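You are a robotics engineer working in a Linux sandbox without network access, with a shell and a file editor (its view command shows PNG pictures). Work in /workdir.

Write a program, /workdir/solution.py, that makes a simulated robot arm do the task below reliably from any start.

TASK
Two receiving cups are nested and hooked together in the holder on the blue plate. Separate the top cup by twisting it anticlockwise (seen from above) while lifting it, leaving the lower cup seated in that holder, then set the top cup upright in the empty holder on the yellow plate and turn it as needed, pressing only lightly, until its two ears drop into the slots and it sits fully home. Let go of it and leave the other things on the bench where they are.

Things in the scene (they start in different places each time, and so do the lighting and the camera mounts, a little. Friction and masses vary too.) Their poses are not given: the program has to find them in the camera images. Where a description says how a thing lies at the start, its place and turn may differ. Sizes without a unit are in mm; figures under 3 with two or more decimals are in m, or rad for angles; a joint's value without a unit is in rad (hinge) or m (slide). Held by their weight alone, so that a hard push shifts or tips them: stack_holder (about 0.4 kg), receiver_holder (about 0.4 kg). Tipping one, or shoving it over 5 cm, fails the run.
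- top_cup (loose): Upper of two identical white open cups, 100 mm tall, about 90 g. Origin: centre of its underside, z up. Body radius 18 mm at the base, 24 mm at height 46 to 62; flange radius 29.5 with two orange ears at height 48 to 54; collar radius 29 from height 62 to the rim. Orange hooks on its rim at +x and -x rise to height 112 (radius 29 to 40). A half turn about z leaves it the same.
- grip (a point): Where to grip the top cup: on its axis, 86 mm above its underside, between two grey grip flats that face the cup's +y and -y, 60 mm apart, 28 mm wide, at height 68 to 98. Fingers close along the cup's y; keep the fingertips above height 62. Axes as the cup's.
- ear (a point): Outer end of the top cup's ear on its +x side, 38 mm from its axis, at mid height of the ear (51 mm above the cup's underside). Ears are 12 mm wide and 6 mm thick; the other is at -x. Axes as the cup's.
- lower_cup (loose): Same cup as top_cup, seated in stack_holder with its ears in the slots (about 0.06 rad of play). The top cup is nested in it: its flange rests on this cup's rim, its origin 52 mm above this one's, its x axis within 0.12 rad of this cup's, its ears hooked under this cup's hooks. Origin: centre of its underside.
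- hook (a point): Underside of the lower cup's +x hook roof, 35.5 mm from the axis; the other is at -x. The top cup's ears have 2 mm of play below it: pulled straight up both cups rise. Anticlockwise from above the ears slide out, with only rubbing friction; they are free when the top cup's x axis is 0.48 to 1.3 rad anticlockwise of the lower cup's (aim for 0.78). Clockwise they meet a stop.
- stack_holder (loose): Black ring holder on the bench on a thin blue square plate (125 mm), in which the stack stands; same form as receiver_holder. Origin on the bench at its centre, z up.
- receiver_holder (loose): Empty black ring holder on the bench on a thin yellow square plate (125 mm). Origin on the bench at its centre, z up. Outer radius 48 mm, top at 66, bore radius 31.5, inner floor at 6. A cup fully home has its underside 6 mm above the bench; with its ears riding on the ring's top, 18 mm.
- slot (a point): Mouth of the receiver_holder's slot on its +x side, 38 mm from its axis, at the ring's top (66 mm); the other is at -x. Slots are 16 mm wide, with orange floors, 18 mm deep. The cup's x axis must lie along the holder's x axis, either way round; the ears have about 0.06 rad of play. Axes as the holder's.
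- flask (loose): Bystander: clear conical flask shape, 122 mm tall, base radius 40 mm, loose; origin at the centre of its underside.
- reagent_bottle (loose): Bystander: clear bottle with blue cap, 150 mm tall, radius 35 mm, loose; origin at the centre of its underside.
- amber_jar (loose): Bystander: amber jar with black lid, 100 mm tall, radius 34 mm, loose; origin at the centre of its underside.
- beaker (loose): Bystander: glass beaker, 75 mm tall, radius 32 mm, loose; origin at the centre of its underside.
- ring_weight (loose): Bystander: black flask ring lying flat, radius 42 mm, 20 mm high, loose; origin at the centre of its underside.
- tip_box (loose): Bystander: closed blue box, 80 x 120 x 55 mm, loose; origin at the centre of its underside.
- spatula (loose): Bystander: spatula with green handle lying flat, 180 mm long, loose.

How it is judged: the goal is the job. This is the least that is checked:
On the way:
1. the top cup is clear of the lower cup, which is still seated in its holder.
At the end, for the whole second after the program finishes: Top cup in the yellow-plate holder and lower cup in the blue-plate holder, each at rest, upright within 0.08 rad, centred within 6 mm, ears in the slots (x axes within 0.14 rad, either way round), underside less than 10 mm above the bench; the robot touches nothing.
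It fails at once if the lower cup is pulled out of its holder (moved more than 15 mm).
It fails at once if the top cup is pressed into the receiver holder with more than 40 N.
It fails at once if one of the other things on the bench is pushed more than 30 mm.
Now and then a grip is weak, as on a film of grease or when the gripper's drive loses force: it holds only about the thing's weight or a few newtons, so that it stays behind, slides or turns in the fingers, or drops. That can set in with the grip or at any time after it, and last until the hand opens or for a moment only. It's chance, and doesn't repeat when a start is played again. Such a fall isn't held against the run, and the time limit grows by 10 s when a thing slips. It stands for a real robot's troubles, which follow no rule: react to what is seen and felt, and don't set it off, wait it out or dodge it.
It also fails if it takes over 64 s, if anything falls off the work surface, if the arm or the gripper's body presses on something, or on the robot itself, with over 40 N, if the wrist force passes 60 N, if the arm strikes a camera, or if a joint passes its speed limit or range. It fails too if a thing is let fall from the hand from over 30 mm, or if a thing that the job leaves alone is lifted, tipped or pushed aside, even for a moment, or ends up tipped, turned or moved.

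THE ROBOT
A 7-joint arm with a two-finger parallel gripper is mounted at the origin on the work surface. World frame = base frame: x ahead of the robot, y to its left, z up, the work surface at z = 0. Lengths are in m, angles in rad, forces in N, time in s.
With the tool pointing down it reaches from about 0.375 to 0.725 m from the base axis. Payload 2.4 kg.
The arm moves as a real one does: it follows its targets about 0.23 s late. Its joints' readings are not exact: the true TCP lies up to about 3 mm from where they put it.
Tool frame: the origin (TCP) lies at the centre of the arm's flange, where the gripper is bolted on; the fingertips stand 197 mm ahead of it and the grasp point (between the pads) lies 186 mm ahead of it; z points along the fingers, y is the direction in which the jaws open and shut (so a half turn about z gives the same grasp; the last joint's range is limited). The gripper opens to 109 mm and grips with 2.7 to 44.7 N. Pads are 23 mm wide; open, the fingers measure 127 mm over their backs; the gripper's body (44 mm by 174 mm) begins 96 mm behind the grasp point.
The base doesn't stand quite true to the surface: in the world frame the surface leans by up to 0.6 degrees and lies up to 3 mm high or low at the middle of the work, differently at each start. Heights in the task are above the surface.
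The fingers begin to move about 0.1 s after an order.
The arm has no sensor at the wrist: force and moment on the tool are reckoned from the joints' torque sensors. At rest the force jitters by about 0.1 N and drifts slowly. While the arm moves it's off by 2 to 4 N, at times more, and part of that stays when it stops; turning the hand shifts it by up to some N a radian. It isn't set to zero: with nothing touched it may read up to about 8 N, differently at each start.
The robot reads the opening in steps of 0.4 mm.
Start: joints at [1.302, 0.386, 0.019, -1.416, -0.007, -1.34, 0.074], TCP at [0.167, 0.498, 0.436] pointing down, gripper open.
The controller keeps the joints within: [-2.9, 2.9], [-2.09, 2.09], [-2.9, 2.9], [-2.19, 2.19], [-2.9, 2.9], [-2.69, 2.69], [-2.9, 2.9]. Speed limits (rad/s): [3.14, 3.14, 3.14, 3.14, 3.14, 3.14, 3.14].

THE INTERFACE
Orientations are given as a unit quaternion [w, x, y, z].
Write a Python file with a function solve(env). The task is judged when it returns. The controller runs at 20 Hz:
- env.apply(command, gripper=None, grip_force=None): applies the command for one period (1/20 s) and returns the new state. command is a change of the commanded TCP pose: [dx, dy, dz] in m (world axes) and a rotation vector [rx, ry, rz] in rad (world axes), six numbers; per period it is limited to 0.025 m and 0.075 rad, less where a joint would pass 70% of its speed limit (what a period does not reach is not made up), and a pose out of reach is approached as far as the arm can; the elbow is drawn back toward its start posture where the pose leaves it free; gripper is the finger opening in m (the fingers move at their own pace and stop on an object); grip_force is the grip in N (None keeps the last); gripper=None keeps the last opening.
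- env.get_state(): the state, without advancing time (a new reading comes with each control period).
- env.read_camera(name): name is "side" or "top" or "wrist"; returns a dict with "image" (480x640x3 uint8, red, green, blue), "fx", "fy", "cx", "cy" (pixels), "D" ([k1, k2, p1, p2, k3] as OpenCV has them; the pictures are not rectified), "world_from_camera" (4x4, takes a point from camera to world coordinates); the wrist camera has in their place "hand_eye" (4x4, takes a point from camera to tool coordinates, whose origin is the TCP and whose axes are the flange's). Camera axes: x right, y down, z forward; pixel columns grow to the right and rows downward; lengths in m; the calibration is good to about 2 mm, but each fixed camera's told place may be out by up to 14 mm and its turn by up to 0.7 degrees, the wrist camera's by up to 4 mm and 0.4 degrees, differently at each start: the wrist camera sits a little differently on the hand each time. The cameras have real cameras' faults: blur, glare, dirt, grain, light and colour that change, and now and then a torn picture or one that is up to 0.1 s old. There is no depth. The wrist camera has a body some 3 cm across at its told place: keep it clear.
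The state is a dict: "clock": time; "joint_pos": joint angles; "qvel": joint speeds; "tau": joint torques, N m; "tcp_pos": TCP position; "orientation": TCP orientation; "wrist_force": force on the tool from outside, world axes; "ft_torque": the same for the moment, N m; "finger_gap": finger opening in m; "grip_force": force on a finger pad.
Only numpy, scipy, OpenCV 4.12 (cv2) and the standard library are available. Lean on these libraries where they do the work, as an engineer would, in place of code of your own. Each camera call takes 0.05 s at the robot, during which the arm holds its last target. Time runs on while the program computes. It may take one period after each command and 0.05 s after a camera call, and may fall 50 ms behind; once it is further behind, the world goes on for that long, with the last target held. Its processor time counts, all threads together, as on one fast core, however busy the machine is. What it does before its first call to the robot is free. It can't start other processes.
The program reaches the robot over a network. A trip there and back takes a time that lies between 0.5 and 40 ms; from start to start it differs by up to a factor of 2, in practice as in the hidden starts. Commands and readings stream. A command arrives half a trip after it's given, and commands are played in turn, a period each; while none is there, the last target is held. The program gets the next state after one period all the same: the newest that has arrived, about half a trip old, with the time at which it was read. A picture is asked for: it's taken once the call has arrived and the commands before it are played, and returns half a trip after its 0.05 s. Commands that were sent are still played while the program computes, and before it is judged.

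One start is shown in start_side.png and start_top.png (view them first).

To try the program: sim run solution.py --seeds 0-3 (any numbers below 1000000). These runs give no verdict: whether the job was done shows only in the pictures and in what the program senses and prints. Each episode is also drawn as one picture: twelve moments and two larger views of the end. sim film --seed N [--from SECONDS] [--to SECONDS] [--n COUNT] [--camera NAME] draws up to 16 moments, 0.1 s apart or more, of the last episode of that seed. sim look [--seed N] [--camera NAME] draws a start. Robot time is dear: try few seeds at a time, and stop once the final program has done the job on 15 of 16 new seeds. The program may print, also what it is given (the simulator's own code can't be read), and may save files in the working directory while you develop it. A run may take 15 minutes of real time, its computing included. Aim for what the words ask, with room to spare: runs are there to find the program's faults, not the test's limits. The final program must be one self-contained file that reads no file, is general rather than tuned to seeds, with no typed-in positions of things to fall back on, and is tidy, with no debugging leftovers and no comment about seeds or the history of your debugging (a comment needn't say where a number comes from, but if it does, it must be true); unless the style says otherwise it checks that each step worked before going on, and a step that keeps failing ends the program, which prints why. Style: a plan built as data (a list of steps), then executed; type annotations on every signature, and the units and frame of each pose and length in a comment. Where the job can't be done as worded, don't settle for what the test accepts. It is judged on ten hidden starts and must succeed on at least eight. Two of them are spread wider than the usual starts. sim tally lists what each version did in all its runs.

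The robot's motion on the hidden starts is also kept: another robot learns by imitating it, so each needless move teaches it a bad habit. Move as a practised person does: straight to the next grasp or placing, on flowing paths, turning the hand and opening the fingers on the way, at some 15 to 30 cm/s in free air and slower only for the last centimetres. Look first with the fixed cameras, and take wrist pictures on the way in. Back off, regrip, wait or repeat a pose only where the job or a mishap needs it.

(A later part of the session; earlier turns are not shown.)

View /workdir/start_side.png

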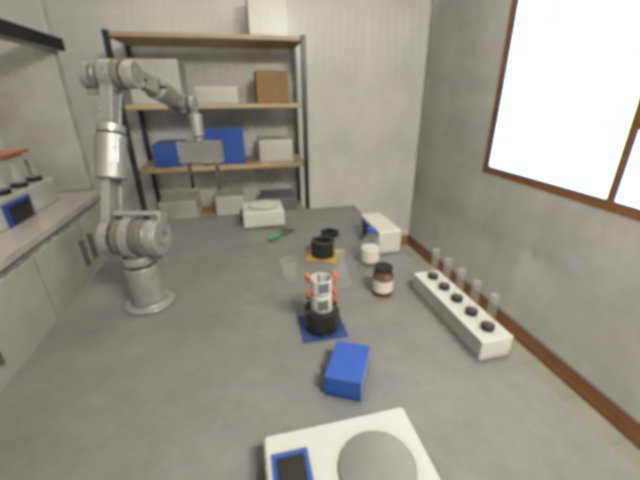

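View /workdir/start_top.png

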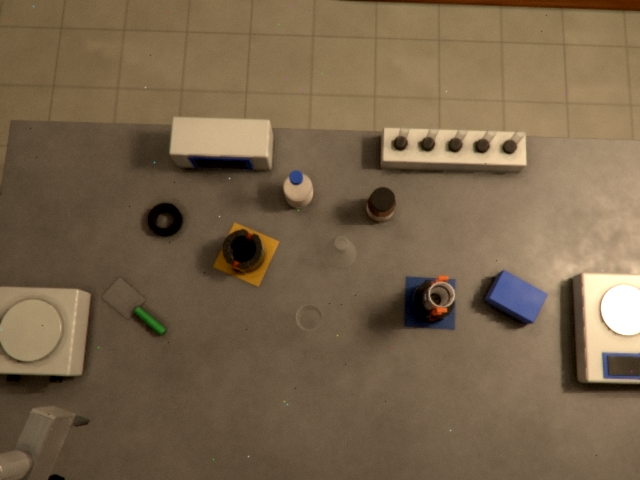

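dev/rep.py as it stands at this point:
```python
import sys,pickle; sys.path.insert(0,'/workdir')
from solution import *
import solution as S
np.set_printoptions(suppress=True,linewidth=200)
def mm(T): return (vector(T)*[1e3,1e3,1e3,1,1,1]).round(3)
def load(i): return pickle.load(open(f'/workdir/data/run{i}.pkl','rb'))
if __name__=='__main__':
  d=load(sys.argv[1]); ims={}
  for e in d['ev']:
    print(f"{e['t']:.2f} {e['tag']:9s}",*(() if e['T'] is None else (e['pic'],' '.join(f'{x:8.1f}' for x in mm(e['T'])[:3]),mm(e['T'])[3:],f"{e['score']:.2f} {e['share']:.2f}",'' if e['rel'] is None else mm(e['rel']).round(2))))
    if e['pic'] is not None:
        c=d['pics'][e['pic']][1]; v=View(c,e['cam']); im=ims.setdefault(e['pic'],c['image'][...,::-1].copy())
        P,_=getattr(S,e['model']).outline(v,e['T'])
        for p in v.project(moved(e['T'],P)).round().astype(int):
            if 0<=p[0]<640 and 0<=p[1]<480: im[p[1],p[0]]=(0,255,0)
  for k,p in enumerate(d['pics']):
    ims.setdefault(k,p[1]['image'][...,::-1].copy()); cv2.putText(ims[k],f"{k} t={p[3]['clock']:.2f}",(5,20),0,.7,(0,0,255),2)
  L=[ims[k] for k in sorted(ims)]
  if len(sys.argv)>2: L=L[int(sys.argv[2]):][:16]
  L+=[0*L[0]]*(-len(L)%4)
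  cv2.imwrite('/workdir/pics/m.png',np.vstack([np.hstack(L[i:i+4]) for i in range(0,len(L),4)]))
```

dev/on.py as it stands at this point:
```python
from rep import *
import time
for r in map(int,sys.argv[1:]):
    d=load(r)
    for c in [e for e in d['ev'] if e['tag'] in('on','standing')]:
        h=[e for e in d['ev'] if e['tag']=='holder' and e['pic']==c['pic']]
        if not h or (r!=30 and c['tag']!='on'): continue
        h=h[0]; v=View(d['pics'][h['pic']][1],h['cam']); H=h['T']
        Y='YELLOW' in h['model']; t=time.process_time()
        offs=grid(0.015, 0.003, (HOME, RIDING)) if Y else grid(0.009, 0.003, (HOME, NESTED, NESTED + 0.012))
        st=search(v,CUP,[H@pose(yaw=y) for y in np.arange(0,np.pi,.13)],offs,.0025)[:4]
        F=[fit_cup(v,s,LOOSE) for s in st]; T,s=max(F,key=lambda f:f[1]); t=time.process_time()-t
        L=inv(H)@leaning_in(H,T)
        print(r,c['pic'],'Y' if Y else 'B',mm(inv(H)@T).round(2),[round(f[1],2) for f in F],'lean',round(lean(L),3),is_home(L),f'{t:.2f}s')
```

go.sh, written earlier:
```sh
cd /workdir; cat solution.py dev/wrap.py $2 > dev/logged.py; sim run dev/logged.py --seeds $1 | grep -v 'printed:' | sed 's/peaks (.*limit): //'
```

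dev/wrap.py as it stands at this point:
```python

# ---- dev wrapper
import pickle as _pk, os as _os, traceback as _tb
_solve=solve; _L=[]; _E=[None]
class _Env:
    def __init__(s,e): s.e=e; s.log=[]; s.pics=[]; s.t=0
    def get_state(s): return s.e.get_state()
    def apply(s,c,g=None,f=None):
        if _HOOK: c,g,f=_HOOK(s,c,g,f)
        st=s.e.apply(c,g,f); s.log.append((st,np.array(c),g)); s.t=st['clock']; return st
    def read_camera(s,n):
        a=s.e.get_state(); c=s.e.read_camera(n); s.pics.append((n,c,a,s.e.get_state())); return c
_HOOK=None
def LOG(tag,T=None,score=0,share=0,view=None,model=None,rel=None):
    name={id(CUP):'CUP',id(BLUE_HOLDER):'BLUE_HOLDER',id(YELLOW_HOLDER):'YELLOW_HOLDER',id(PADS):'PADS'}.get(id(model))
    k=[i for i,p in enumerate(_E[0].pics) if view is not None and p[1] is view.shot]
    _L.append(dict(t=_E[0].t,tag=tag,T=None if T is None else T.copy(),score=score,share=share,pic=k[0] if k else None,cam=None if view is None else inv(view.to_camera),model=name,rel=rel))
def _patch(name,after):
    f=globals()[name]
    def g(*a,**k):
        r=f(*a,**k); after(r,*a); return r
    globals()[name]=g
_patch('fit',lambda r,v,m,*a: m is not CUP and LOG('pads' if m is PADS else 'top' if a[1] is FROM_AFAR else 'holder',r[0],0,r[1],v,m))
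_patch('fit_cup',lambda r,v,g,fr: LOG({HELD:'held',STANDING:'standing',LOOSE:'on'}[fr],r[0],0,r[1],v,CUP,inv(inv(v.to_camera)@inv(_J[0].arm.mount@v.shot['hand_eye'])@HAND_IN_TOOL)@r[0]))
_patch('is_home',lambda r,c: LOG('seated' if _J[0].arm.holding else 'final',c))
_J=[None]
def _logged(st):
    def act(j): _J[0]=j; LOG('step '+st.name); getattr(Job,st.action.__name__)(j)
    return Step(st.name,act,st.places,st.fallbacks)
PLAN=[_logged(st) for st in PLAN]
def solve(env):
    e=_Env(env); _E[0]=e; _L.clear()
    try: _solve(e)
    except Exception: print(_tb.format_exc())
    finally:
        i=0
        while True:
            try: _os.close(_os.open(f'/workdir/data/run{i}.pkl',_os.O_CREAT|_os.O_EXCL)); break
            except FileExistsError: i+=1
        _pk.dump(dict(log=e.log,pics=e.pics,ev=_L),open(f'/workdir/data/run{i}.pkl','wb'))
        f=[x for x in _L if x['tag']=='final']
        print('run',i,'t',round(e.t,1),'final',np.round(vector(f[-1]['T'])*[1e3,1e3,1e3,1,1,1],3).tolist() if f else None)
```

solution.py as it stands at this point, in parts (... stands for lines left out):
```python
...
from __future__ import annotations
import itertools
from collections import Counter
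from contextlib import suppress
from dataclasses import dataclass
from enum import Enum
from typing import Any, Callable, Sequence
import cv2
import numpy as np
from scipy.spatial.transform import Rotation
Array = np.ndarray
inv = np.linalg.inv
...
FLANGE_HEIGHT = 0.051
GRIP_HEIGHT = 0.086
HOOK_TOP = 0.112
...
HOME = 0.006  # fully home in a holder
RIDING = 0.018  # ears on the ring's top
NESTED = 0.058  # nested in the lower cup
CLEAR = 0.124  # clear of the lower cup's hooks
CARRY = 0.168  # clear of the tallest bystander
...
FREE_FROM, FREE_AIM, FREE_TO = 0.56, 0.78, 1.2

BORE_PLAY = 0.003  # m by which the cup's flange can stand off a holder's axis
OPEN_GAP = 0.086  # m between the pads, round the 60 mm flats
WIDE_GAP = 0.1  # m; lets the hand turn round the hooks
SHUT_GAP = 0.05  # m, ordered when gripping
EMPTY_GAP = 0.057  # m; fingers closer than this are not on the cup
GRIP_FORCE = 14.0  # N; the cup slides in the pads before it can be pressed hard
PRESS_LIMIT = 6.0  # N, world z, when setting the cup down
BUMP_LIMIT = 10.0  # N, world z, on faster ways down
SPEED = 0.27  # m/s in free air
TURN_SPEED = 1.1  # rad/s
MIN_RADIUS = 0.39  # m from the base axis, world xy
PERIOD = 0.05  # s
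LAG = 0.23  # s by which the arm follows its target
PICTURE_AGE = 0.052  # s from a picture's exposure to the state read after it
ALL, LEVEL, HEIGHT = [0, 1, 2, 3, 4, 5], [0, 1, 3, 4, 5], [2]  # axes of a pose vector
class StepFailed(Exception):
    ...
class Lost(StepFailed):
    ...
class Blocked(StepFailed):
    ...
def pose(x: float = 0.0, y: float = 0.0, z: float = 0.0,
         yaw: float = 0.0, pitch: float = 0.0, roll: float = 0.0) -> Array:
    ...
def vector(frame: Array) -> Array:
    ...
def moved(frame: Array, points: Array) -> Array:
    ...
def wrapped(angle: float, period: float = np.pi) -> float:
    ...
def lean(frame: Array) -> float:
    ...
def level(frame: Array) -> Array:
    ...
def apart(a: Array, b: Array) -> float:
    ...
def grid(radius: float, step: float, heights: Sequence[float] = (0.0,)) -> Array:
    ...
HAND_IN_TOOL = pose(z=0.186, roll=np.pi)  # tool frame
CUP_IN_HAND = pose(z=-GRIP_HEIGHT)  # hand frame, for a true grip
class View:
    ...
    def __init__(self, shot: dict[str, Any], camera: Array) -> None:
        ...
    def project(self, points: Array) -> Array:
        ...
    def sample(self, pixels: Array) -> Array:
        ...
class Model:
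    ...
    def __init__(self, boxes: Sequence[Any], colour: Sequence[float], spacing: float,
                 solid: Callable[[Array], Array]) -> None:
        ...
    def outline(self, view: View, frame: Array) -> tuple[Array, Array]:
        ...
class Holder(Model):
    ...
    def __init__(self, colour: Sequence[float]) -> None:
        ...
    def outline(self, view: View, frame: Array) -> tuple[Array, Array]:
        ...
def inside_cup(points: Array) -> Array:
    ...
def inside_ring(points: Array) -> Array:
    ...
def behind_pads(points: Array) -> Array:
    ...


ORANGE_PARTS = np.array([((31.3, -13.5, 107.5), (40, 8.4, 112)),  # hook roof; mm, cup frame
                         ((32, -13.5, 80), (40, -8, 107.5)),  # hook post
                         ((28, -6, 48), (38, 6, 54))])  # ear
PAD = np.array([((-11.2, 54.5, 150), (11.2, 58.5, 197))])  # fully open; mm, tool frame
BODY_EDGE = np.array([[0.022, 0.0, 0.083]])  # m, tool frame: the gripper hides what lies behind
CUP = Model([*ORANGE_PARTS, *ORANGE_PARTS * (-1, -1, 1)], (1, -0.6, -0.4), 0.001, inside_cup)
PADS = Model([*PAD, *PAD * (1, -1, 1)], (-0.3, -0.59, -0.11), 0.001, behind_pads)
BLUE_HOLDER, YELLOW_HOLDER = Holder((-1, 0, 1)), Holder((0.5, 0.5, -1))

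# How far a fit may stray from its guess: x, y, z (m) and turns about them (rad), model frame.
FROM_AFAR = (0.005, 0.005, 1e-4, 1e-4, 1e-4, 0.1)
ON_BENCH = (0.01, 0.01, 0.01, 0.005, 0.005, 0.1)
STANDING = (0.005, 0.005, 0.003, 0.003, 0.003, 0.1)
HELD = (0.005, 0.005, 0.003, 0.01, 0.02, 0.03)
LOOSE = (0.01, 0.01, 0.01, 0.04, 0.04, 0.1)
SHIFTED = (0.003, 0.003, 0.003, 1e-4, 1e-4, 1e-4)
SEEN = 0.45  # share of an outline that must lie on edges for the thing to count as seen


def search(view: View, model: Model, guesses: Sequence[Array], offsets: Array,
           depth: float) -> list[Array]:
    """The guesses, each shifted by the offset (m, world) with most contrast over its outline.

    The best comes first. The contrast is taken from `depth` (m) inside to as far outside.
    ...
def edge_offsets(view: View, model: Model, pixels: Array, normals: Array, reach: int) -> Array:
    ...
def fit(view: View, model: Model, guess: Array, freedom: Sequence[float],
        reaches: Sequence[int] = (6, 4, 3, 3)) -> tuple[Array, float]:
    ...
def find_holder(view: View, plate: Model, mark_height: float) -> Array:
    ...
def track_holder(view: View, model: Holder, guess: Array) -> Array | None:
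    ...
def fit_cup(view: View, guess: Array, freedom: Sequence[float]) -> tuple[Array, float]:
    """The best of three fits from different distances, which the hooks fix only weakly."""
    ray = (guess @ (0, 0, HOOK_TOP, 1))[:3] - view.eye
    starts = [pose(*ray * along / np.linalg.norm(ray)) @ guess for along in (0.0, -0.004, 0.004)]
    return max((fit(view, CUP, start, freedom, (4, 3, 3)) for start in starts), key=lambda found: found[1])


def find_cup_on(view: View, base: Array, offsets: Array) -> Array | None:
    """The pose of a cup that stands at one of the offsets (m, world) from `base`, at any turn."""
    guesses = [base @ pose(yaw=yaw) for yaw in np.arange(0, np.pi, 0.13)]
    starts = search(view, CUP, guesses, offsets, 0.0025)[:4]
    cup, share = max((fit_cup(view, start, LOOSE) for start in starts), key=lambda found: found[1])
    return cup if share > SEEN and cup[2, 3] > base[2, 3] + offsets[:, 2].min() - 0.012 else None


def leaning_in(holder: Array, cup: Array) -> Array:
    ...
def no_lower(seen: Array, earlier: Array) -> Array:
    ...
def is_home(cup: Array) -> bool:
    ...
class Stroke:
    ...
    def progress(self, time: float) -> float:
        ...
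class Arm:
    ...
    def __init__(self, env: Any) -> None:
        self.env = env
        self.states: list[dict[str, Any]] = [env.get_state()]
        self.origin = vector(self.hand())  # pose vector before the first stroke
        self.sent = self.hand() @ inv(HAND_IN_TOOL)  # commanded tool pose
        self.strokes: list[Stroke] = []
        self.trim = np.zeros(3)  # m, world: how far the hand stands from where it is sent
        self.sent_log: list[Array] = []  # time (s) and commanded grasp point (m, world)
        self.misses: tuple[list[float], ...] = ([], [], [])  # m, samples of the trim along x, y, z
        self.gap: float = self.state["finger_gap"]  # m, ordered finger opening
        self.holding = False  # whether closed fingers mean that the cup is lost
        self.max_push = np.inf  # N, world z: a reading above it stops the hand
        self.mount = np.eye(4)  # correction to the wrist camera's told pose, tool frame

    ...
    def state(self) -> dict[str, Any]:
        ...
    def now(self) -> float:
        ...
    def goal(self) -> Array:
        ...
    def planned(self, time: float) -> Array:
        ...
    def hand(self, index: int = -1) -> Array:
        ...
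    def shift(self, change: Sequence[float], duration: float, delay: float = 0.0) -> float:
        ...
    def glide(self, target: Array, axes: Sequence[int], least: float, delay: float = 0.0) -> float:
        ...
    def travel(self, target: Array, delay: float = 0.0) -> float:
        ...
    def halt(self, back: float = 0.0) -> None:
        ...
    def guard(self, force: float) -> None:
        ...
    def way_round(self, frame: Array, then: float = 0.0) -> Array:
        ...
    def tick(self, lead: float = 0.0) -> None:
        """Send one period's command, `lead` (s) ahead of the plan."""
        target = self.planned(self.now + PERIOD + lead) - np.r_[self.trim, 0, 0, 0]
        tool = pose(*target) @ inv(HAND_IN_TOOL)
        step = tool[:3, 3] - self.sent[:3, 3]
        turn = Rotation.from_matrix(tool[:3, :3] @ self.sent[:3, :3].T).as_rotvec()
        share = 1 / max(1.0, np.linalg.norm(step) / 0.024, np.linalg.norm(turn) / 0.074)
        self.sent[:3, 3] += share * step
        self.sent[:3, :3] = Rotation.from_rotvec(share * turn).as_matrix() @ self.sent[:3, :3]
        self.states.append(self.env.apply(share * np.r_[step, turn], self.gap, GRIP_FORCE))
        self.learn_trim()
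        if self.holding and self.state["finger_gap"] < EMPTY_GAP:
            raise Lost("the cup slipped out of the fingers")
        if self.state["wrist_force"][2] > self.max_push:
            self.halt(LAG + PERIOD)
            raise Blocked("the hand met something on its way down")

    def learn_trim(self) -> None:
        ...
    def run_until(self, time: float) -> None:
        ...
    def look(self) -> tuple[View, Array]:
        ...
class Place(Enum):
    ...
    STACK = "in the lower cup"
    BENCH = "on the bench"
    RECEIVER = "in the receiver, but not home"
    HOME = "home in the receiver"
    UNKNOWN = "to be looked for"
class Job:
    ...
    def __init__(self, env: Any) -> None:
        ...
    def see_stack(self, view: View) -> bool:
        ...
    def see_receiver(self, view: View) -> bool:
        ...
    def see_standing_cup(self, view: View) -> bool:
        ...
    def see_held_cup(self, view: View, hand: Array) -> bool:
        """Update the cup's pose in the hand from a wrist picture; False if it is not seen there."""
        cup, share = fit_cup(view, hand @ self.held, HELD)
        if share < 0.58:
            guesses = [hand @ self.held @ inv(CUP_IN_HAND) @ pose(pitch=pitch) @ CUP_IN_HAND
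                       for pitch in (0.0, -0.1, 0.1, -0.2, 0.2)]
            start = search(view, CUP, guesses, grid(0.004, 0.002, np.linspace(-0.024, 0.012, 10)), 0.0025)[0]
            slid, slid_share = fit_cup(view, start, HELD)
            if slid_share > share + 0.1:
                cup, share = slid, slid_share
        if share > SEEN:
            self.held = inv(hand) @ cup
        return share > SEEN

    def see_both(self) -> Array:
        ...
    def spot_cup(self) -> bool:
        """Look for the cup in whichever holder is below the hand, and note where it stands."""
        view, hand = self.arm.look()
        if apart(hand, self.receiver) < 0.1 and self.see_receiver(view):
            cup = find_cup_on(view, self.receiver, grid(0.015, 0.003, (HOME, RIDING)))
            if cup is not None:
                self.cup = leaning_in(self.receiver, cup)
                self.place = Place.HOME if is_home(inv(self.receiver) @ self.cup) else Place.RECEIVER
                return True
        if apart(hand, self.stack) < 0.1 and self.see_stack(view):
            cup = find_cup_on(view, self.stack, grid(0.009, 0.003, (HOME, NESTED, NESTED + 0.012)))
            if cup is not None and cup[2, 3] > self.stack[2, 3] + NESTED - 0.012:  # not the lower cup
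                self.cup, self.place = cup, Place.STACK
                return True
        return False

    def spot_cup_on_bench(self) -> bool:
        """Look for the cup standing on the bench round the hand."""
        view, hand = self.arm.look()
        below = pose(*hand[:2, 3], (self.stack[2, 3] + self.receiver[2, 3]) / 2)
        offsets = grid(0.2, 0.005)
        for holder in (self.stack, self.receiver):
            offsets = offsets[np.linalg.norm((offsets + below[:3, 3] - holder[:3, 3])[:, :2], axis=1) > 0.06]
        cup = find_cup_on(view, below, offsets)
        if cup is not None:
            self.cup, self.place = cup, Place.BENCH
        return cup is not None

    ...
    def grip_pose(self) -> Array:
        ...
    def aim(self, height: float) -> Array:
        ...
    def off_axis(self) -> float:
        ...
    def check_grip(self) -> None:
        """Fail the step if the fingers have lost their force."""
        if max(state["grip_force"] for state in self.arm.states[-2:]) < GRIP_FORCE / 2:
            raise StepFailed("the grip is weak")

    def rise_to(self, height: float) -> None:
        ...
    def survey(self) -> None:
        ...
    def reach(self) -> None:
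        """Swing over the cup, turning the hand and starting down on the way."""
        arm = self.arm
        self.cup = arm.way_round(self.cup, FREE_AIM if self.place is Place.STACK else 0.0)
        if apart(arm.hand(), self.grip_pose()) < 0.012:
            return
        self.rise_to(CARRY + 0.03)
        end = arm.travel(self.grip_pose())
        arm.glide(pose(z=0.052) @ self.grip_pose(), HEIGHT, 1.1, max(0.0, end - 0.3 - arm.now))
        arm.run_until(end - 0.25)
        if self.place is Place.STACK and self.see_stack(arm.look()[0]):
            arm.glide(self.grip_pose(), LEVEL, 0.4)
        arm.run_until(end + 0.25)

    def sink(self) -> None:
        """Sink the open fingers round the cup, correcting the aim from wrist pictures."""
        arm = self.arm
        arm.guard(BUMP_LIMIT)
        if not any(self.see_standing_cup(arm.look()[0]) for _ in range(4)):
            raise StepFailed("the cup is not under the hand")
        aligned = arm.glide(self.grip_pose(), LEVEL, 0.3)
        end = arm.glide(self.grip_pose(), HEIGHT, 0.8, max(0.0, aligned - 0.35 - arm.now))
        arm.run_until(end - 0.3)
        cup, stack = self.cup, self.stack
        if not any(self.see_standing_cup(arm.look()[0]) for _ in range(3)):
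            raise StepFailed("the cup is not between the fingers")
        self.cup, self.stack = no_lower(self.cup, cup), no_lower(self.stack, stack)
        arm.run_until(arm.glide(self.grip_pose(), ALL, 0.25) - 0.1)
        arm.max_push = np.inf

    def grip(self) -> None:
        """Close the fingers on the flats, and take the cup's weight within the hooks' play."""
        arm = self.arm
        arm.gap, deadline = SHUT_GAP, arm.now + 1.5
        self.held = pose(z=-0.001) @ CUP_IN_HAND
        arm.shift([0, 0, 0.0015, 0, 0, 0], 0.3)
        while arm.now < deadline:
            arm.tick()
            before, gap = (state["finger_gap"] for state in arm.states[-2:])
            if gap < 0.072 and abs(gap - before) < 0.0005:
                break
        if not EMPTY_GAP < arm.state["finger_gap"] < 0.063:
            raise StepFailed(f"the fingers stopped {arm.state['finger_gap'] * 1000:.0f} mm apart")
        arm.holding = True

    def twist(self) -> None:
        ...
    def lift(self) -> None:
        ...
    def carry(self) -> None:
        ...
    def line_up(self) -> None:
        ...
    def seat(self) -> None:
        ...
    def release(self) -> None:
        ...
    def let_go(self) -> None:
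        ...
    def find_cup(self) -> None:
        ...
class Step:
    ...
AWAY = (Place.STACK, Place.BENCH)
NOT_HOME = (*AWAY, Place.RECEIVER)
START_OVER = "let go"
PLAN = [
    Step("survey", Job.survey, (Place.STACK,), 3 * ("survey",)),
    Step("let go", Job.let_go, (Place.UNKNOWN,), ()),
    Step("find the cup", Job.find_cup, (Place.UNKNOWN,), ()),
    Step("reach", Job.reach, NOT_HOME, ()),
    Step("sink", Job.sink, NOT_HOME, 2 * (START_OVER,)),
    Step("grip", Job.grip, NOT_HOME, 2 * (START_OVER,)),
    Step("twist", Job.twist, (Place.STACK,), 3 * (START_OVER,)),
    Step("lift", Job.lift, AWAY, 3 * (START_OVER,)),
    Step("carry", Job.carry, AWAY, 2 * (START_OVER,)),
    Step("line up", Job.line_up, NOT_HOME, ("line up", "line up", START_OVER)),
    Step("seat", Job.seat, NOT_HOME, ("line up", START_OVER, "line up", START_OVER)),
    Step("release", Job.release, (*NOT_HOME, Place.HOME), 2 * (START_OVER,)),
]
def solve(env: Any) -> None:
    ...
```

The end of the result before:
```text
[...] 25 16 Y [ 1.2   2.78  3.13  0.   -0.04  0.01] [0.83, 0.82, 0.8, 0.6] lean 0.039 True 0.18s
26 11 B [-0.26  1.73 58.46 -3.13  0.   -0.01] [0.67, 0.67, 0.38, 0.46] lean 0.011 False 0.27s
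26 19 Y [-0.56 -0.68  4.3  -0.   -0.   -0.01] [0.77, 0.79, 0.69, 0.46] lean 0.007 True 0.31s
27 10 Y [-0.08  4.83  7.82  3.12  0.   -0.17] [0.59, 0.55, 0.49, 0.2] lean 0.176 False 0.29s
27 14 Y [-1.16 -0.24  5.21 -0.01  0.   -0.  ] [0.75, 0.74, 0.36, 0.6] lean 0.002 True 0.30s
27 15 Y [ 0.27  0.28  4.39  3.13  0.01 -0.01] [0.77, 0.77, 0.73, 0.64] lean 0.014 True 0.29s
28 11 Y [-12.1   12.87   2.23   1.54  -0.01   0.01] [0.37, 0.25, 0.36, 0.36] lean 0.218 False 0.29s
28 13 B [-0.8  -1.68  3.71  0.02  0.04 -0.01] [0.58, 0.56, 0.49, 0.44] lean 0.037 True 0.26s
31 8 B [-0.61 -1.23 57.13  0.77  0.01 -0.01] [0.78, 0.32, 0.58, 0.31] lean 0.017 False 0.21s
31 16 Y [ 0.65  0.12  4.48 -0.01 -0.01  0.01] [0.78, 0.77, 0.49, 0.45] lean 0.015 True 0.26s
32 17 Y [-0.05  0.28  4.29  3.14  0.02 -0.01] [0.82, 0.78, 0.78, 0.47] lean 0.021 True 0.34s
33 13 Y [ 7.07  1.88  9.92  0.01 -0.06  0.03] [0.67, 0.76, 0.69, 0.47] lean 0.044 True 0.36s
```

```bash
cd /workdir && python3 - <<'E'
import sys; sys.path.insert(0,'dev')
from rep import *
d=load(30); ims=[]
for k in (7,10,4):
    h=[e for e in d['ev'] if e['pic']==k and e['tag']=='holder'][0]
    v=View(d['pics'][k][1],h['cam']); H=h['T']
    T,s=fit_cup(v,H@pose(z=.058,yaw=.76 if k>4 else -.02),STANDING); print(k,mm(inv(H)@T),s)
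    im=cv2.resize(v.shot['image'][...,::-1],None,fx=3,fy=3,interpolation=cv2.INTER_CUBIC)
    for q in v.project(moved(T,CUP.outline(v,T)[0])): cv2.circle(im,tuple(((q+.5)*3-.5).round().astype(int)),1,(0,255,0),-1)
    q=(v.project(moved(H,np.array([[0,0,.12]])))[0]*3).astype(int)
    ims.append(im[q[1]-330:q[1]+370,q[0]-260:q[0]+260])
d=load(33);h=[e for e in d['ev'] if e['pic']==13 and e['tag']=='holder'][0]; v=View(d['pics'][13][1],h['cam']); H=h['T']; T=H@pose(z=.006)
im=cv2.resize(v.shot['image'][...,::-1],None,fx=3,fy=3,interpolation=cv2.INTER_CUBIC)
for q in v.project(moved(T,CUP.outline(v,T)[0])): cv2.circle(im,tuple(((q+.5)*3-.5).round().astype(int)),1,(0,255,0),-1)
q=(v.project(moved(H,np.array([[0,0,.08]])))[0]*3).astype(int)
ims.append(im[q[1]-330:q[1]+370,q[0]-260:q[0]+260])
cv2.imwrite('pics/w.png',np.hstack(ims))
E
```

View /workdir/pics/w.png

```text
7 [ 1.342 -0.365 63.221  0.742 -0.     0.001] 0.36363636363636365
10 [ 1.442 -0.426 63.806  0.737 -0.001  0.001] 0.4268292682926829
4 [-1.633 -0.451 58.495 -0.022  0.     0.002] 0.6857142857142857
```

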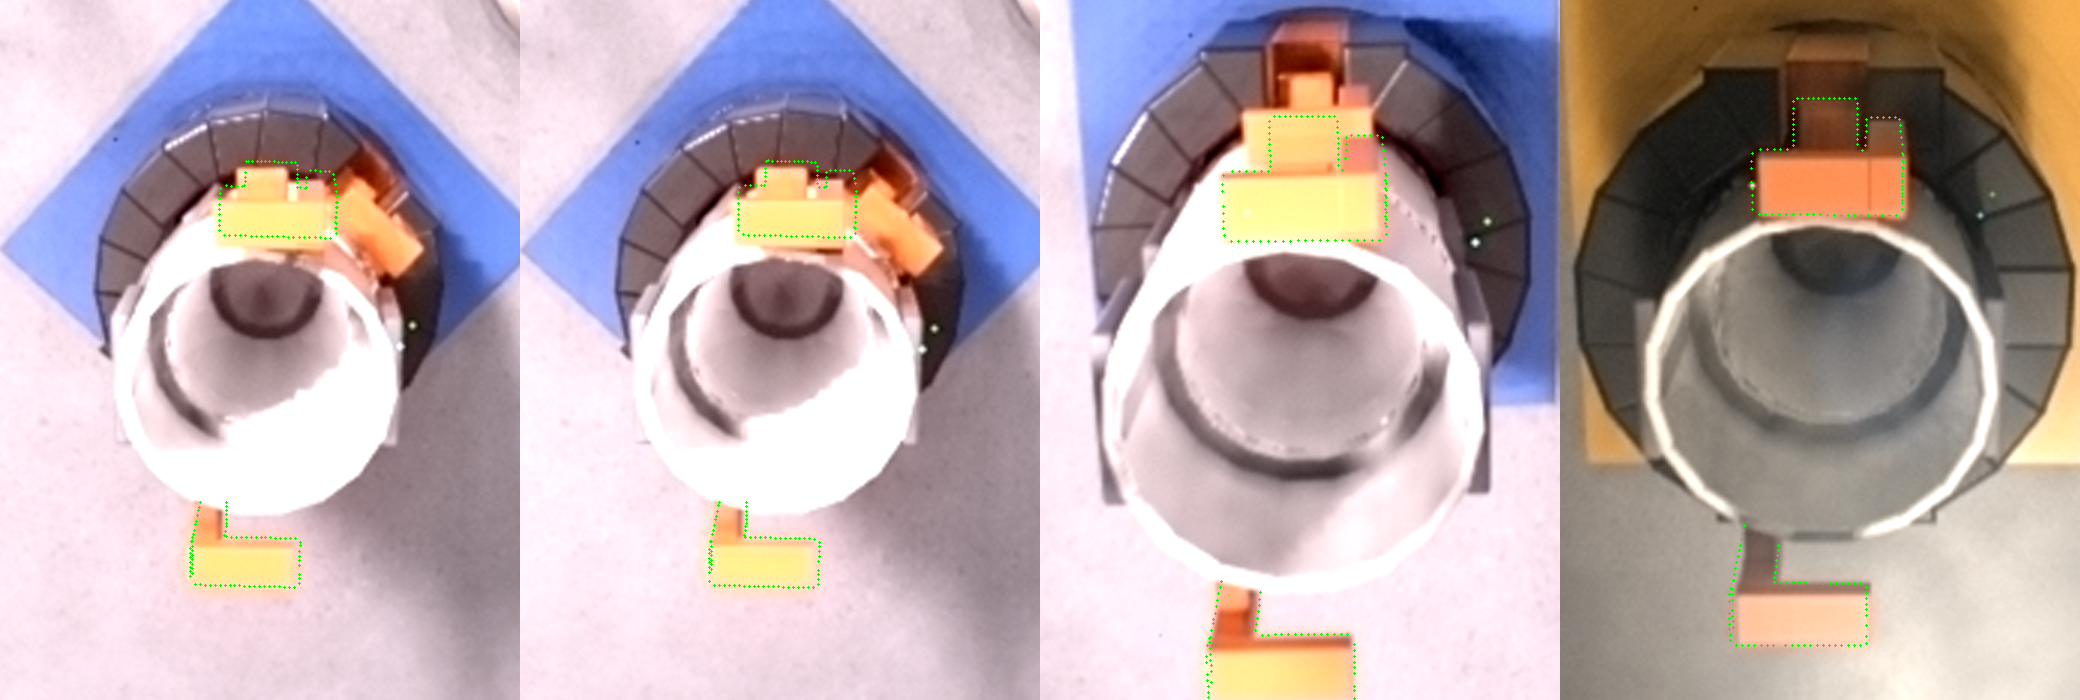

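```bash
cd /workdir && cat > dev/col.py <<'E'
from rep import *
def gain(c,g): return c if g==1 else dict(c,image=np.clip(c['image']*g,0,255).astype('u1'))
R=[]
for i in [*range(18,27),30,31,32,33]:
    d=load(i)
    for e in d['ev']:
        if e['tag'] in('held','standing') and (e['share']>.6 or (i==30 and e['pic'] in(5,6,19) and e['share']>.5)): R.append((i,d['pics'][e['pic']][1],e))
print(len(R)); rng=np.random.default_rng(0); P=[pose(*rng.uniform(-1,1,4)*(.001,.001,.002,.02)) for _ in R]
for g in (.6,.45,.3,.15):
  CUP.colour=np.array((1,-g,g-1),np.float32)
  for over in (0,1):
    sh=[];ex=[];ez=[];s30=[];ep=[]
    for (i,c,e),p in zip(R,P):
        k=max(1,235/np.median(c['image'])) if over else 1
        v=View(gain(c,k),e['cam']); Hd=e['T']@inv(e['rel']); v.last_row=min(475,v.project(moved(Hd@inv(HAND_IN_TOOL),BODY_EDGE))[0,1]-4)
        T,s=fit_cup(v,e['T']@p,HELD if e['tag']=='held' else STANDING); r=vector(inv(e['T']@pose(z=.051))@T@pose(z=.051))
        sh.append(s); ex.append(np.hypot(*r[:2])*1e3); ez.append(r[2]*1e3); ep.append(r[3])
        if i==30: s30.append(s)
    f=lambda a:f"{np.median(np.abs(a)):.1f}/{np.percentile(np.abs(a),95):.1f}/{np.max(np.abs(a)):.1f}"
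    print(g,over,'share %.2f/%.2f/%.2f'%(np.mean(sh),np.percentile(sh,5),min(sh)),'xy',f(ex),'z',f(ez),'%.1f'%np.mean(ez),'yaw',f(np.array(ep)*1e3),np.round(s30,2))
E
python3 dev/col.py
```

```text
102
Traceback (most recent call last):
ValueError: not enough values to unpack (expected 2, got 0)

During handling of the above exception, another exception occurred:

Traceback (most recent call last):
  File "/workdir/dev/col.py", line 15, in <module>
    v=View(gain(c,k),e['cam']); Hd=e['T']@inv(e['rel']); v.last_row=min(475,v.project(moved(Hd@inv(HAND_IN_TOOL),BODY_EDGE))[0,1]-4)
                                          ~~~^^^^^^^^^^
numpy.linalg.LinAlgError: 0-dimensional array given. Array must be at least two-dimensional
```

```bash
cd /workdir && sed -i "s/Hd=e\['T'\]@inv(e\['rel'\]);/Hd=e['cam']@inv(c['hand_eye'])@HAND_IN_TOOL;/" dev/col.py && python3 dev/col.py
```

```text
102
0.6 0 share 0.72/0.62/0.54 xy 0.1/0.5/2.4 z 0.1/1.0/2.4 0.0 yaw 0.5/3.2/4.8 [0.67 0.71 0.61 0.67 0.7  0.68 0.69 0.54 0.55 0.64 0.65]
0.6 1 share 0.63/0.41/0.35 xy 0.4/1.9/3.3 z 0.6/4.0/7.2 0.0 yaw 3.5/15.1/24.3 [0.62 0.66 0.63 0.64 0.69 0.67 0.66 0.63 0.56 0.7  0.59]
0.45 0 share 0.73/0.63/0.59 xy 0.1/1.2/2.8 z 0.1/1.1/2.5 0.0 yaw 0.5/3.6/5.6 [0.68 0.74 0.6  0.68 0.63 0.68 0.66 0.63 0.62 0.74 0.67]
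0.45 1 share 0.64/0.42/0.34 xy 0.4/1.7/3.3 z 0.6/3.6/6.2 -0.1 yaw 2.7/11.4/24.4 [0.66 0.65 0.63 0.67 0.65 0.68 0.68 0.64 0.56 0.74 0.61]
0.3 0 share 0.73/0.63/0.56 xy 0.1/0.7/2.4 z 0.1/1.1/2.4 -0.0 yaw 0.4/3.6/5.9 [0.69 0.75 0.65 0.73 0.7  0.68 0.67 0.56 0.64 0.77 0.67]
0.3 1 share 0.65/0.44/0.36 xy 0.4/2.3/4.1 z 0.6/3.9/7.1 -0.1 yaw 3.8/12.9/25.8 [0.65 0.66 0.61 0.66 0.66 0.69 0.68 0.68 0.57 0.75 0.62]
0.15 0 share 0.73/0.65/0.55 xy 0.1/1.2/2.6 z 0.1/1.4/4.7 0.0 yaw 0.6/4.0/5.3 [0.75 0.75 0.65 0.72 0.7  0.66 0.68 0.68 0.65 0.75 0.67]
0.15 1 share 0.65/0.44/0.36 xy 0.4/2.0/3.3 z 0.6/4.4/6.5 -0.2 yaw 3.6/11.9/24.6 [0.68 0.65 0.61 0.71 0.68 0.7  0.68 0.67 0.58 0.73 0.63]
```

```bash
cd /workdir && sed -i 's/(1, -0.6, -0.4)/(1, -0.3, -0.7)/' solution.py && sed -i 's/grid(0.009, 0.003, (HOME, NESTED, NESTED + 0.012))/grid(0.009, 0.003, (NESTED, NESTED + 0.012))/' dev/on.py && python3 dev/on.py 30 29 24 25 26 27 28 31 32 33
```

```text
30 3 B [ 1.31  1.64 58.36 -0.02 -0.04  0.03] [0.71, 0.73, 0.45, 0.41] lean 0.048 False 0.14s
30 4 B [-2.25  1.15 58.3  -0.02  0.    0.02] [0.36, 0.25, 0.73, 0.4] lean 0.018 False 0.14s
30 7 B [-9.76  1.08 72.16  0.89  0.1   0.06] [0.43, 0.53, 0.58, 0.42] lean 0.101 False 0.18s
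30 8 B [ 2.94 -0.8  57.73  0.51 -0.05  0.07] [0.52, 0.44, 0.51, 0.39] lean 0.134 False 0.14s
30 9 B [-7.07  2.52 70.78  0.88  0.07  0.04] [0.48, 0.41, 0.52, 0.43] lean 0.073 False 0.13s
30 10 B [ 2.16 -0.46 54.36  0.5  -0.05  0.09] [0.47, 0.49, 0.48, 0.34] lean 0.143 False 0.13s
30 11 B [-0.65  2.55 62.5   0.76 -0.02  0.02] [0.64, 0.49, 0.32, 0.35] lean 0.027 False 0.13s
30 12 B [-0.82  1.79 53.54  0.78 -0.02  0.  ] [0.61, 0.46, 0.3, 0.38] lean 0.02 False 0.14s
30 13 B [ 0.69  1.19 59.97  0.79 -0.02 -0.01] [0.55, 0.55, 0.36, 0.26] lean 0.024 False 0.14s
30 14 B [ 2.26  1.47 58.4   0.77 -0.04 -0.02] [0.61, 0.54, 0.24, 0.3] lean 0.045 False 0.14s
30 15 B [ 2.85  1.71 58.84  0.76 -0.04 -0.02] [0.62, 0.56, 0.34, 0.22] lean 0.049 False 0.23s
30 16 B [-2.1  -0.18 56.56  0.75 -0.01  0.01] [0.55, 0.45, 0.31, 0.3] lean 0.015 False 0.26s
30 26 Y [-8.32  0.33  3.31 -3.14 -0.01  0.02] [0.43, 0.5, 0.26, 0.29] lean 0.083 False 0.26s
30 27 Y [-7.34  1.65  1.23 -0.01 -0.03 -0.02] [0.47, 0.42, 0.25, 0.4] lean 0.135 False 0.22s
30 28 Y [-10.96  -1.74  -7.    -0.    -0.01  -0.04] [0.53, 0.56, 0.33, 0.48] lean 0.157 False 0.23s
30 29 Y [-7.74 -2.4  -4.66 -0.   -0.04 -0.04] [0.52, 0.54, 0.43, 0.34] lean 0.148 False 0.32s
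29 9 Y [-5.62  0.72  2.44 -3.12 -0.02  0.  ] [0.81, 0.78, 0.53, 0.71] lean 0.008 True 0.31s
29 10 Y [-5.82  0.66  2.5  -3.12 -0.03  0.  ] [0.81, 0.78, 0.54, 0.57] lean 0.008 True 0.34s
24 10 Y [ 0.29  0.94  4.76 -0.   -0.01  0.01] [0.8, 0.79, 0.72, 0.51] lean 0.015 True 0.33s
25 8 B [-0.12  2.73 55.68  0.74 -0.03  0.  ] [0.68, 0.33, 0.68, 0.41] lean 0.032 False 0.28s
25 16 Y [ 1.2   2.78  3.16  0.   -0.04  0.01] [0.83, 0.83, 0.8, 0.6] lean 0.038 True 0.33s
26 11 B [-0.99 -0.84 58.72  0.02  0.   -0.01] [0.66, 0.66, 0.39, 0.51] lean 0.013 False 0.20s
26 19 Y [-0.66 -0.6   4.23  3.14  0.    0.  ] [0.8, 0.76, 0.64, 0.55] lean 0.006 True 0.19s
27 10 Y [-0.44  3.98  7.57  3.12  0.   -0.16] [0.65, 0.54, 0.46, 0.29] lean 0.176 False 0.27s
27 14 Y [-1.3  -0.24  5.12  3.13 -0.    0.  ] [0.68, 0.77, 0.38, 0.65] lean 0.002 True 0.27s
27 15 Y [-0.19  0.65  4.22 -0.01 -0.01  0.01] [0.81, 0.78, 0.62, 0.72] lean 0.013 True 0.33s
28 11 Y [-7.38 10.51 -1.26  1.64  0.01 -0.02] [0.38, 0.32, 0.25, 0.38] lean 0.194 False 0.18s
28 13 B [-12.59  -1.66  43.1    0.09   0.    -0.03] [0.52, 0.63, 0.54, 0.33] lean 0.164 False 0.20s
31 8 B [-0.43 -1.23 57.01  0.77  0.01 -0.01] [0.77, 0.35, 0.31, 0.59] lean 0.017 False 0.17s
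31 16 Y [ 0.55  0.05  4.45 -0.01 -0.01  0.01] [0.83, 0.8, 0.51, 0.48] lean 0.014 True 0.19s
32 17 Y [-0.04  0.13  4.29  3.14  0.02 -0.  ] [0.83, 0.81, 0.79, 0.44] lean 0.021 True 0.25s
33 13 Y [ 7.17  1.99  9.97  0.01 -0.06  0.03] [0.69, 0.74, 0.69, 0.49] lean 0.044 True 0.24s
```

```bash
cd /workdir && cat > dev/on2.py <<'E'
from rep import *
for r in map(int,sys.argv[1:]):
    d=load(r)
    for h in [e for e in d['ev'] if e['tag']=='holder' and 'BLUE' in e['model']]:
        v=View(d['pics'][h['pic']][1],h['cam']); H=h['T']; c=v.shot
        v.last_row=min(475,v.project(moved(h['cam']@inv(c['hand_eye']),BODY_EDGE))[0,1]-4)
        out=[]
        for z in (NESTED,):
          for fr in ((.002,.002,.002,.003,.003,.1),STANDING):
            st=search(v,CUP,[H@pose(yaw=y) for y in np.arange(0,np.pi,.13)],grid(.004,.002,(z,)),.0025)[:4]
            F=[fit_cup(v,s,fr) for s in st]; T,s=max(F,key=lambda f:f[1]); out+=[mm(inv(H)@T).round(2)[:4],round(s,2)]
        print(r,h['pic'],round(h['cam'][2,3],2),*out)
E
python3 dev/on2.py 30 28 32 25 31
```

```text
30 2 0.42 [-0.26 -1.63 58.4   3.12] 0.55 [-0.26 -1.72 57.66  3.12] 0.56
30 3 0.4 [-2.48 -1.78 57.27 -0.03] 0.71 [-2.79 -1.8  56.4   3.11] 0.72
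30 4 0.34 [-1.84 -0.33 58.34 -0.02] 0.75 [-1.66 -0.35 58.59 -0.02] 0.74
30 5 0.31 [-1.14 -1.8  59.96  0.65] 0.55 [-0.94 -1.68 60.25  0.65] 0.54
30 7 0.42 [-4.8   0.78 55.88  0.86] 0.5 [-4.67  0.84 56.32  0.86] 0.52
30 8 0.42 [-4.26 -3.37 50.38  0.75] 0.66 [-4.43 -3.43 49.87  0.75] 0.69
30 9 0.42 [-3.83 -3.23 50.5   0.75] 0.69 [-3.95 -3.25 50.15  0.75] 0.68
30 10 0.42 [-4.03 -3.43 49.94  0.74] 0.66 [-4.2  -3.55 49.24  0.74] 0.69
30 11 0.38 [-0.18  0.3  62.59  0.77] 0.63 [-0.19  0.26 62.53  0.77] 0.65
30 12 0.35 [-1.29  0.79 54.58  0.78] 0.61 [-1.82  0.84 53.71  0.79] 0.63
30 13 0.32 [-0.64  0.87 60.28  0.77] 0.53 [-3.44 -2.16 54.88  0.73] 0.53
30 14 0.31 [-0.31  1.   59.49  0.77] 0.57 [-0.6   0.89 59.    0.77] 0.56
30 15 0.31 [-4.09 -0.26 54.87  0.78] 0.53 [-4.07 -0.3  54.9   0.78] 0.54
30 16 0.31 [-1.72 -1.26 56.86  0.75] 0.69 [-1.73 -1.26 56.84  0.75] 0.69
30 17 0.31 [-1.3  -0.96 57.81  0.75] 0.69 [-1.28 -0.95 57.82  0.75] 0.68
28 2 0.41 [ 5.11 -0.24 55.97  0.  ] 0.48 [ 5.   -0.24 56.33  0.01] 0.49
28 3 0.39 [ 1.54 -0.48 58.73  0.02] 0.67 [ 1.59 -0.52 58.58 -3.12] 0.68
28 4 0.34 [ 1.4  -0.41 58.99  0.03] 0.56 [ 1.38 -0.36 58.98  0.03] 0.55
28 13 0.42 [-3.86  2.17 52.8  -3.1 ] 0.3 [-3.65  2.25 51.26  0.05] 0.32
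32 2 0.42 [-0.49  0.57 65.05  0.09] 0.63 [-0.54  0.6  65.14  0.09] 0.64
32 3 0.4 [ 1.07  0.04 56.99  0.1 ] 0.61 [ 1.15  0.   56.91  0.1 ] 0.57
32 4 0.34 [ 0.29  0.49 58.99  0.09] 0.6 [ 0.22  0.55 59.18  0.09] 0.61
32 5 0.31 [ 1.07  1.99 59.69  0.62] 0.65 [ 0.87  1.86 59.85  0.62] 0.63
25 2 0.41 [ 0.2  -0.02 56.81  0.07] 0.55 [ 0.32  0.21 57.28 -3.1 ] 0.55
25 3 0.4 [-1.53 -1.48 54.4   0.06] 0.63 [-1.06 -1.46 55.23  0.06] 0.62
25 4 0.34 [-1.24 -1.34 56.31  0.06] 0.68 [-1.65 -1.29 55.86  0.06] 0.68
25 8 0.34 [-2.67  0.15 54.07  0.74] 0.61 [-2.18  0.62 55.02  0.74] 0.61
25 9 0.34 [-1.37  1.28 56.72  0.75] 0.67 [-1.51  1.18 56.48  0.75] 0.64
25 10 0.32 [-1.95  1.26 56.5   0.75] 0.74 [-1.97  1.27 56.5   0.75] 0.72
31 2 0.41 [-0.99  1.6  61.25  0.03] 0.46 [-1.    1.56 60.65  0.02] 0.49
31 3 0.4 [-0.35  1.58 58.54  0.02] 0.56 [-0.28  1.3  58.18  0.03] 0.56
31 4 0.34 [ 0.77  0.75 57.69 -3.1 ] 0.62 [ 0.53  0.74 58.07 -3.1 ] 0.64
31 5 0.31 [-0.08 -0.64 61.02  0.65] 0.74 [-0.05 -0.62 60.99  0.65] 0.73
31 8 0.38 [-0.54 -0.08 57.43  0.77] 0.81 [-0.48 -0.04 57.31  0.77] 0.81
31 9 0.38 [-0.63 -0.21 58.03  0.77] 0.8 [-0.55 -0.18 57.78  0.77] 0.8
31 10 0.36 [-0.86 -0.42 60.08  0.77] 0.78 [-0.9  -0.44 60.15  0.77] 0.77
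31 11 0.31 [-0.43 -0.76 58.7   0.76] 0.78 [-0.42 -0.82 58.73  0.76] 0.78
```

```bash
cd /workdir && python3 - <<'E'
s=open('solution.py').read()
def rep(a,b,n=1):
    global s
    assert s.count(a)==n,(a,s.count(a)); s=s.replace(a,b)
rep('''def find_cup_on(view: View, base: Array, offsets: Array) -> Array | None:''','''def find_cup_on(view: View, base: Array, offsets: Array, freedom: Sequence[float]) -> Array | None:''')
rep("fit_cup(view, start, LOOSE) for","fit_cup(view, start, freedom) for")
rep("return cup if share > SEEN and cup[2, 3] > base[2, 3] + offsets[:, 2].min() - 0.012 else None",
    "return cup if share > FOUND and cup[2, 3] > base[2, 3] + offsets[:, 2].min() - 0.012 else None")
rep('''SEEN = 0.45  # share of an outline that must lie on edges for the thing to count as seen
''','''# Share of an outline that must lie on edges for the thing to count as there.
SEEN = 0.39  # where it is expected
FOUND = 0.45  # after a wide search
''')
rep("grid(0.015, 0.003, (HOME, RIDING)))","grid(0.015, 0.003, (HOME, RIDING)), LOOSE)")
rep('''grid(0.009, 0.003, (HOME, NESTED, NESTED + 0.012)))
            if cup is not None and cup[2, 3] > self.stack[2, 3] + NESTED - 0.012:  # not the lower cup
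''','''grid(0.006, 0.002, (NESTED, NESTED + 0.012)), STANDING)
            if cup is not None:
''')
rep("find_cup_on(view, below, offsets)","find_cup_on(view, below, offsets, LOOSE)")
rep("            if slid_share > share + 0.1:","            if slid_share > max(FOUND, share + 0.1):")
rep('''GRIP_FORCE = 14.0  # N; the cup slides in the pads before it can be pressed hard
''','''FIRM_GRIP = 14.0  # N, to twist and carry
LIGHT_GRIP = 8.0  # N, to seat: the cup slides in the pads before it can be pressed hard
''')
rep('''        self.holding = False  # whether''','''        self.force = FIRM_GRIP  # N, ordered grip
        self.holding = False  # whether''')
rep("self.gap, GRIP_FORCE))","self.gap, self.force))")
rep("< GRIP_FORCE / 2","< FIRM_GRIP / 2")
rep('''        arm.gap, deadline = SHUT_GAP, arm.now + 1.5
        self.held = pose(z=-0.001) @ CUP_IN_HAND
''','''        arm.gap, arm.force, deadline = SHUT_GAP, FIRM_GRIP, arm.now + 1.5
        self.held = pose(z=-0.001, pitch=vector(self.cup)[4]) @ CUP_IN_HAND  # the pads undo any roll
''')
rep('''        arm = self.arm
        self.receiver = arm.way_round(self.receiver)
        if self.see_both()''','''        arm = self.arm
        arm.force, self.receiver = FIRM_GRIP, arm.way_round(self.receiver)
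        if self.see_both()''')
rep('''        arm = self.arm
        arm.guard(PRESS_LIMIT)
        with suppress(Blocked):
            arm.run_until(arm.glide(self.aim(HOME + 0.001), HEIGHT, 0.75) + 0.05)
        arm.halt()
        cup = self.see_both()
        if not is_home(cup):''','''        arm = self.arm
        arm.force = LIGHT_GRIP
        arm.guard(PRESS_LIMIT)
        with suppress(Blocked):
            arm.run_until(arm.glide(self.aim(HOME + 0.001), HEIGHT, 0.75) + 0.05)
        arm.halt()
        if not is_home(self.see_both()):''')
open('solution.py','w').write(s)
w=open('dev/wrap.py').read()
w=w.replace("_patch('is_home'","_patch('find_cup_on',lambda r,*a: LOG('found',r))\n_patch('is_home'")
open('dev/wrap.py','w').write(w)
E
grep -n GRIP_FORCE solution.py; bash dev/go.sh 24; cat dev/inj_base.py > dev/inj.py; echo "_HOOK=_mk('lift',0.5,.2)" >> dev/inj.py; bash dev/go.sh 24 dev/inj.py
```

```text
seed 24: ran (13.21 s, 0.15 s of it while the program computed)
  {'wrist_N': 1.9, 'joint_speed': 0.45}
    The top cup sits home in the receiver.
    run 34 t 11.9 final [3.876, -0.887, 3.337, 3.114, 0.023, 0.009]
seed 24 drawn, picture: /workdir/pics/film_49_24.png
1 run
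seed 24: ran (18.53 s, 0.29 s of it while the program computed)
  {'wrist_N': 3.03, 'joint_speed': 0.44}
    'carry' failed: the cup slipped out of the fingers. Going on from 'let go'.
    'sink' failed: the cup is not under the hand. Going on from 'let go'.
    The top cup sits home in the receiver.
    run 35 t 17.2 final [3.519, -1.113, 6.413, -0.027, -0.021, -0.009]
seed 24 drawn, picture: /workdir/pics/film_50_24.png
1 run
```

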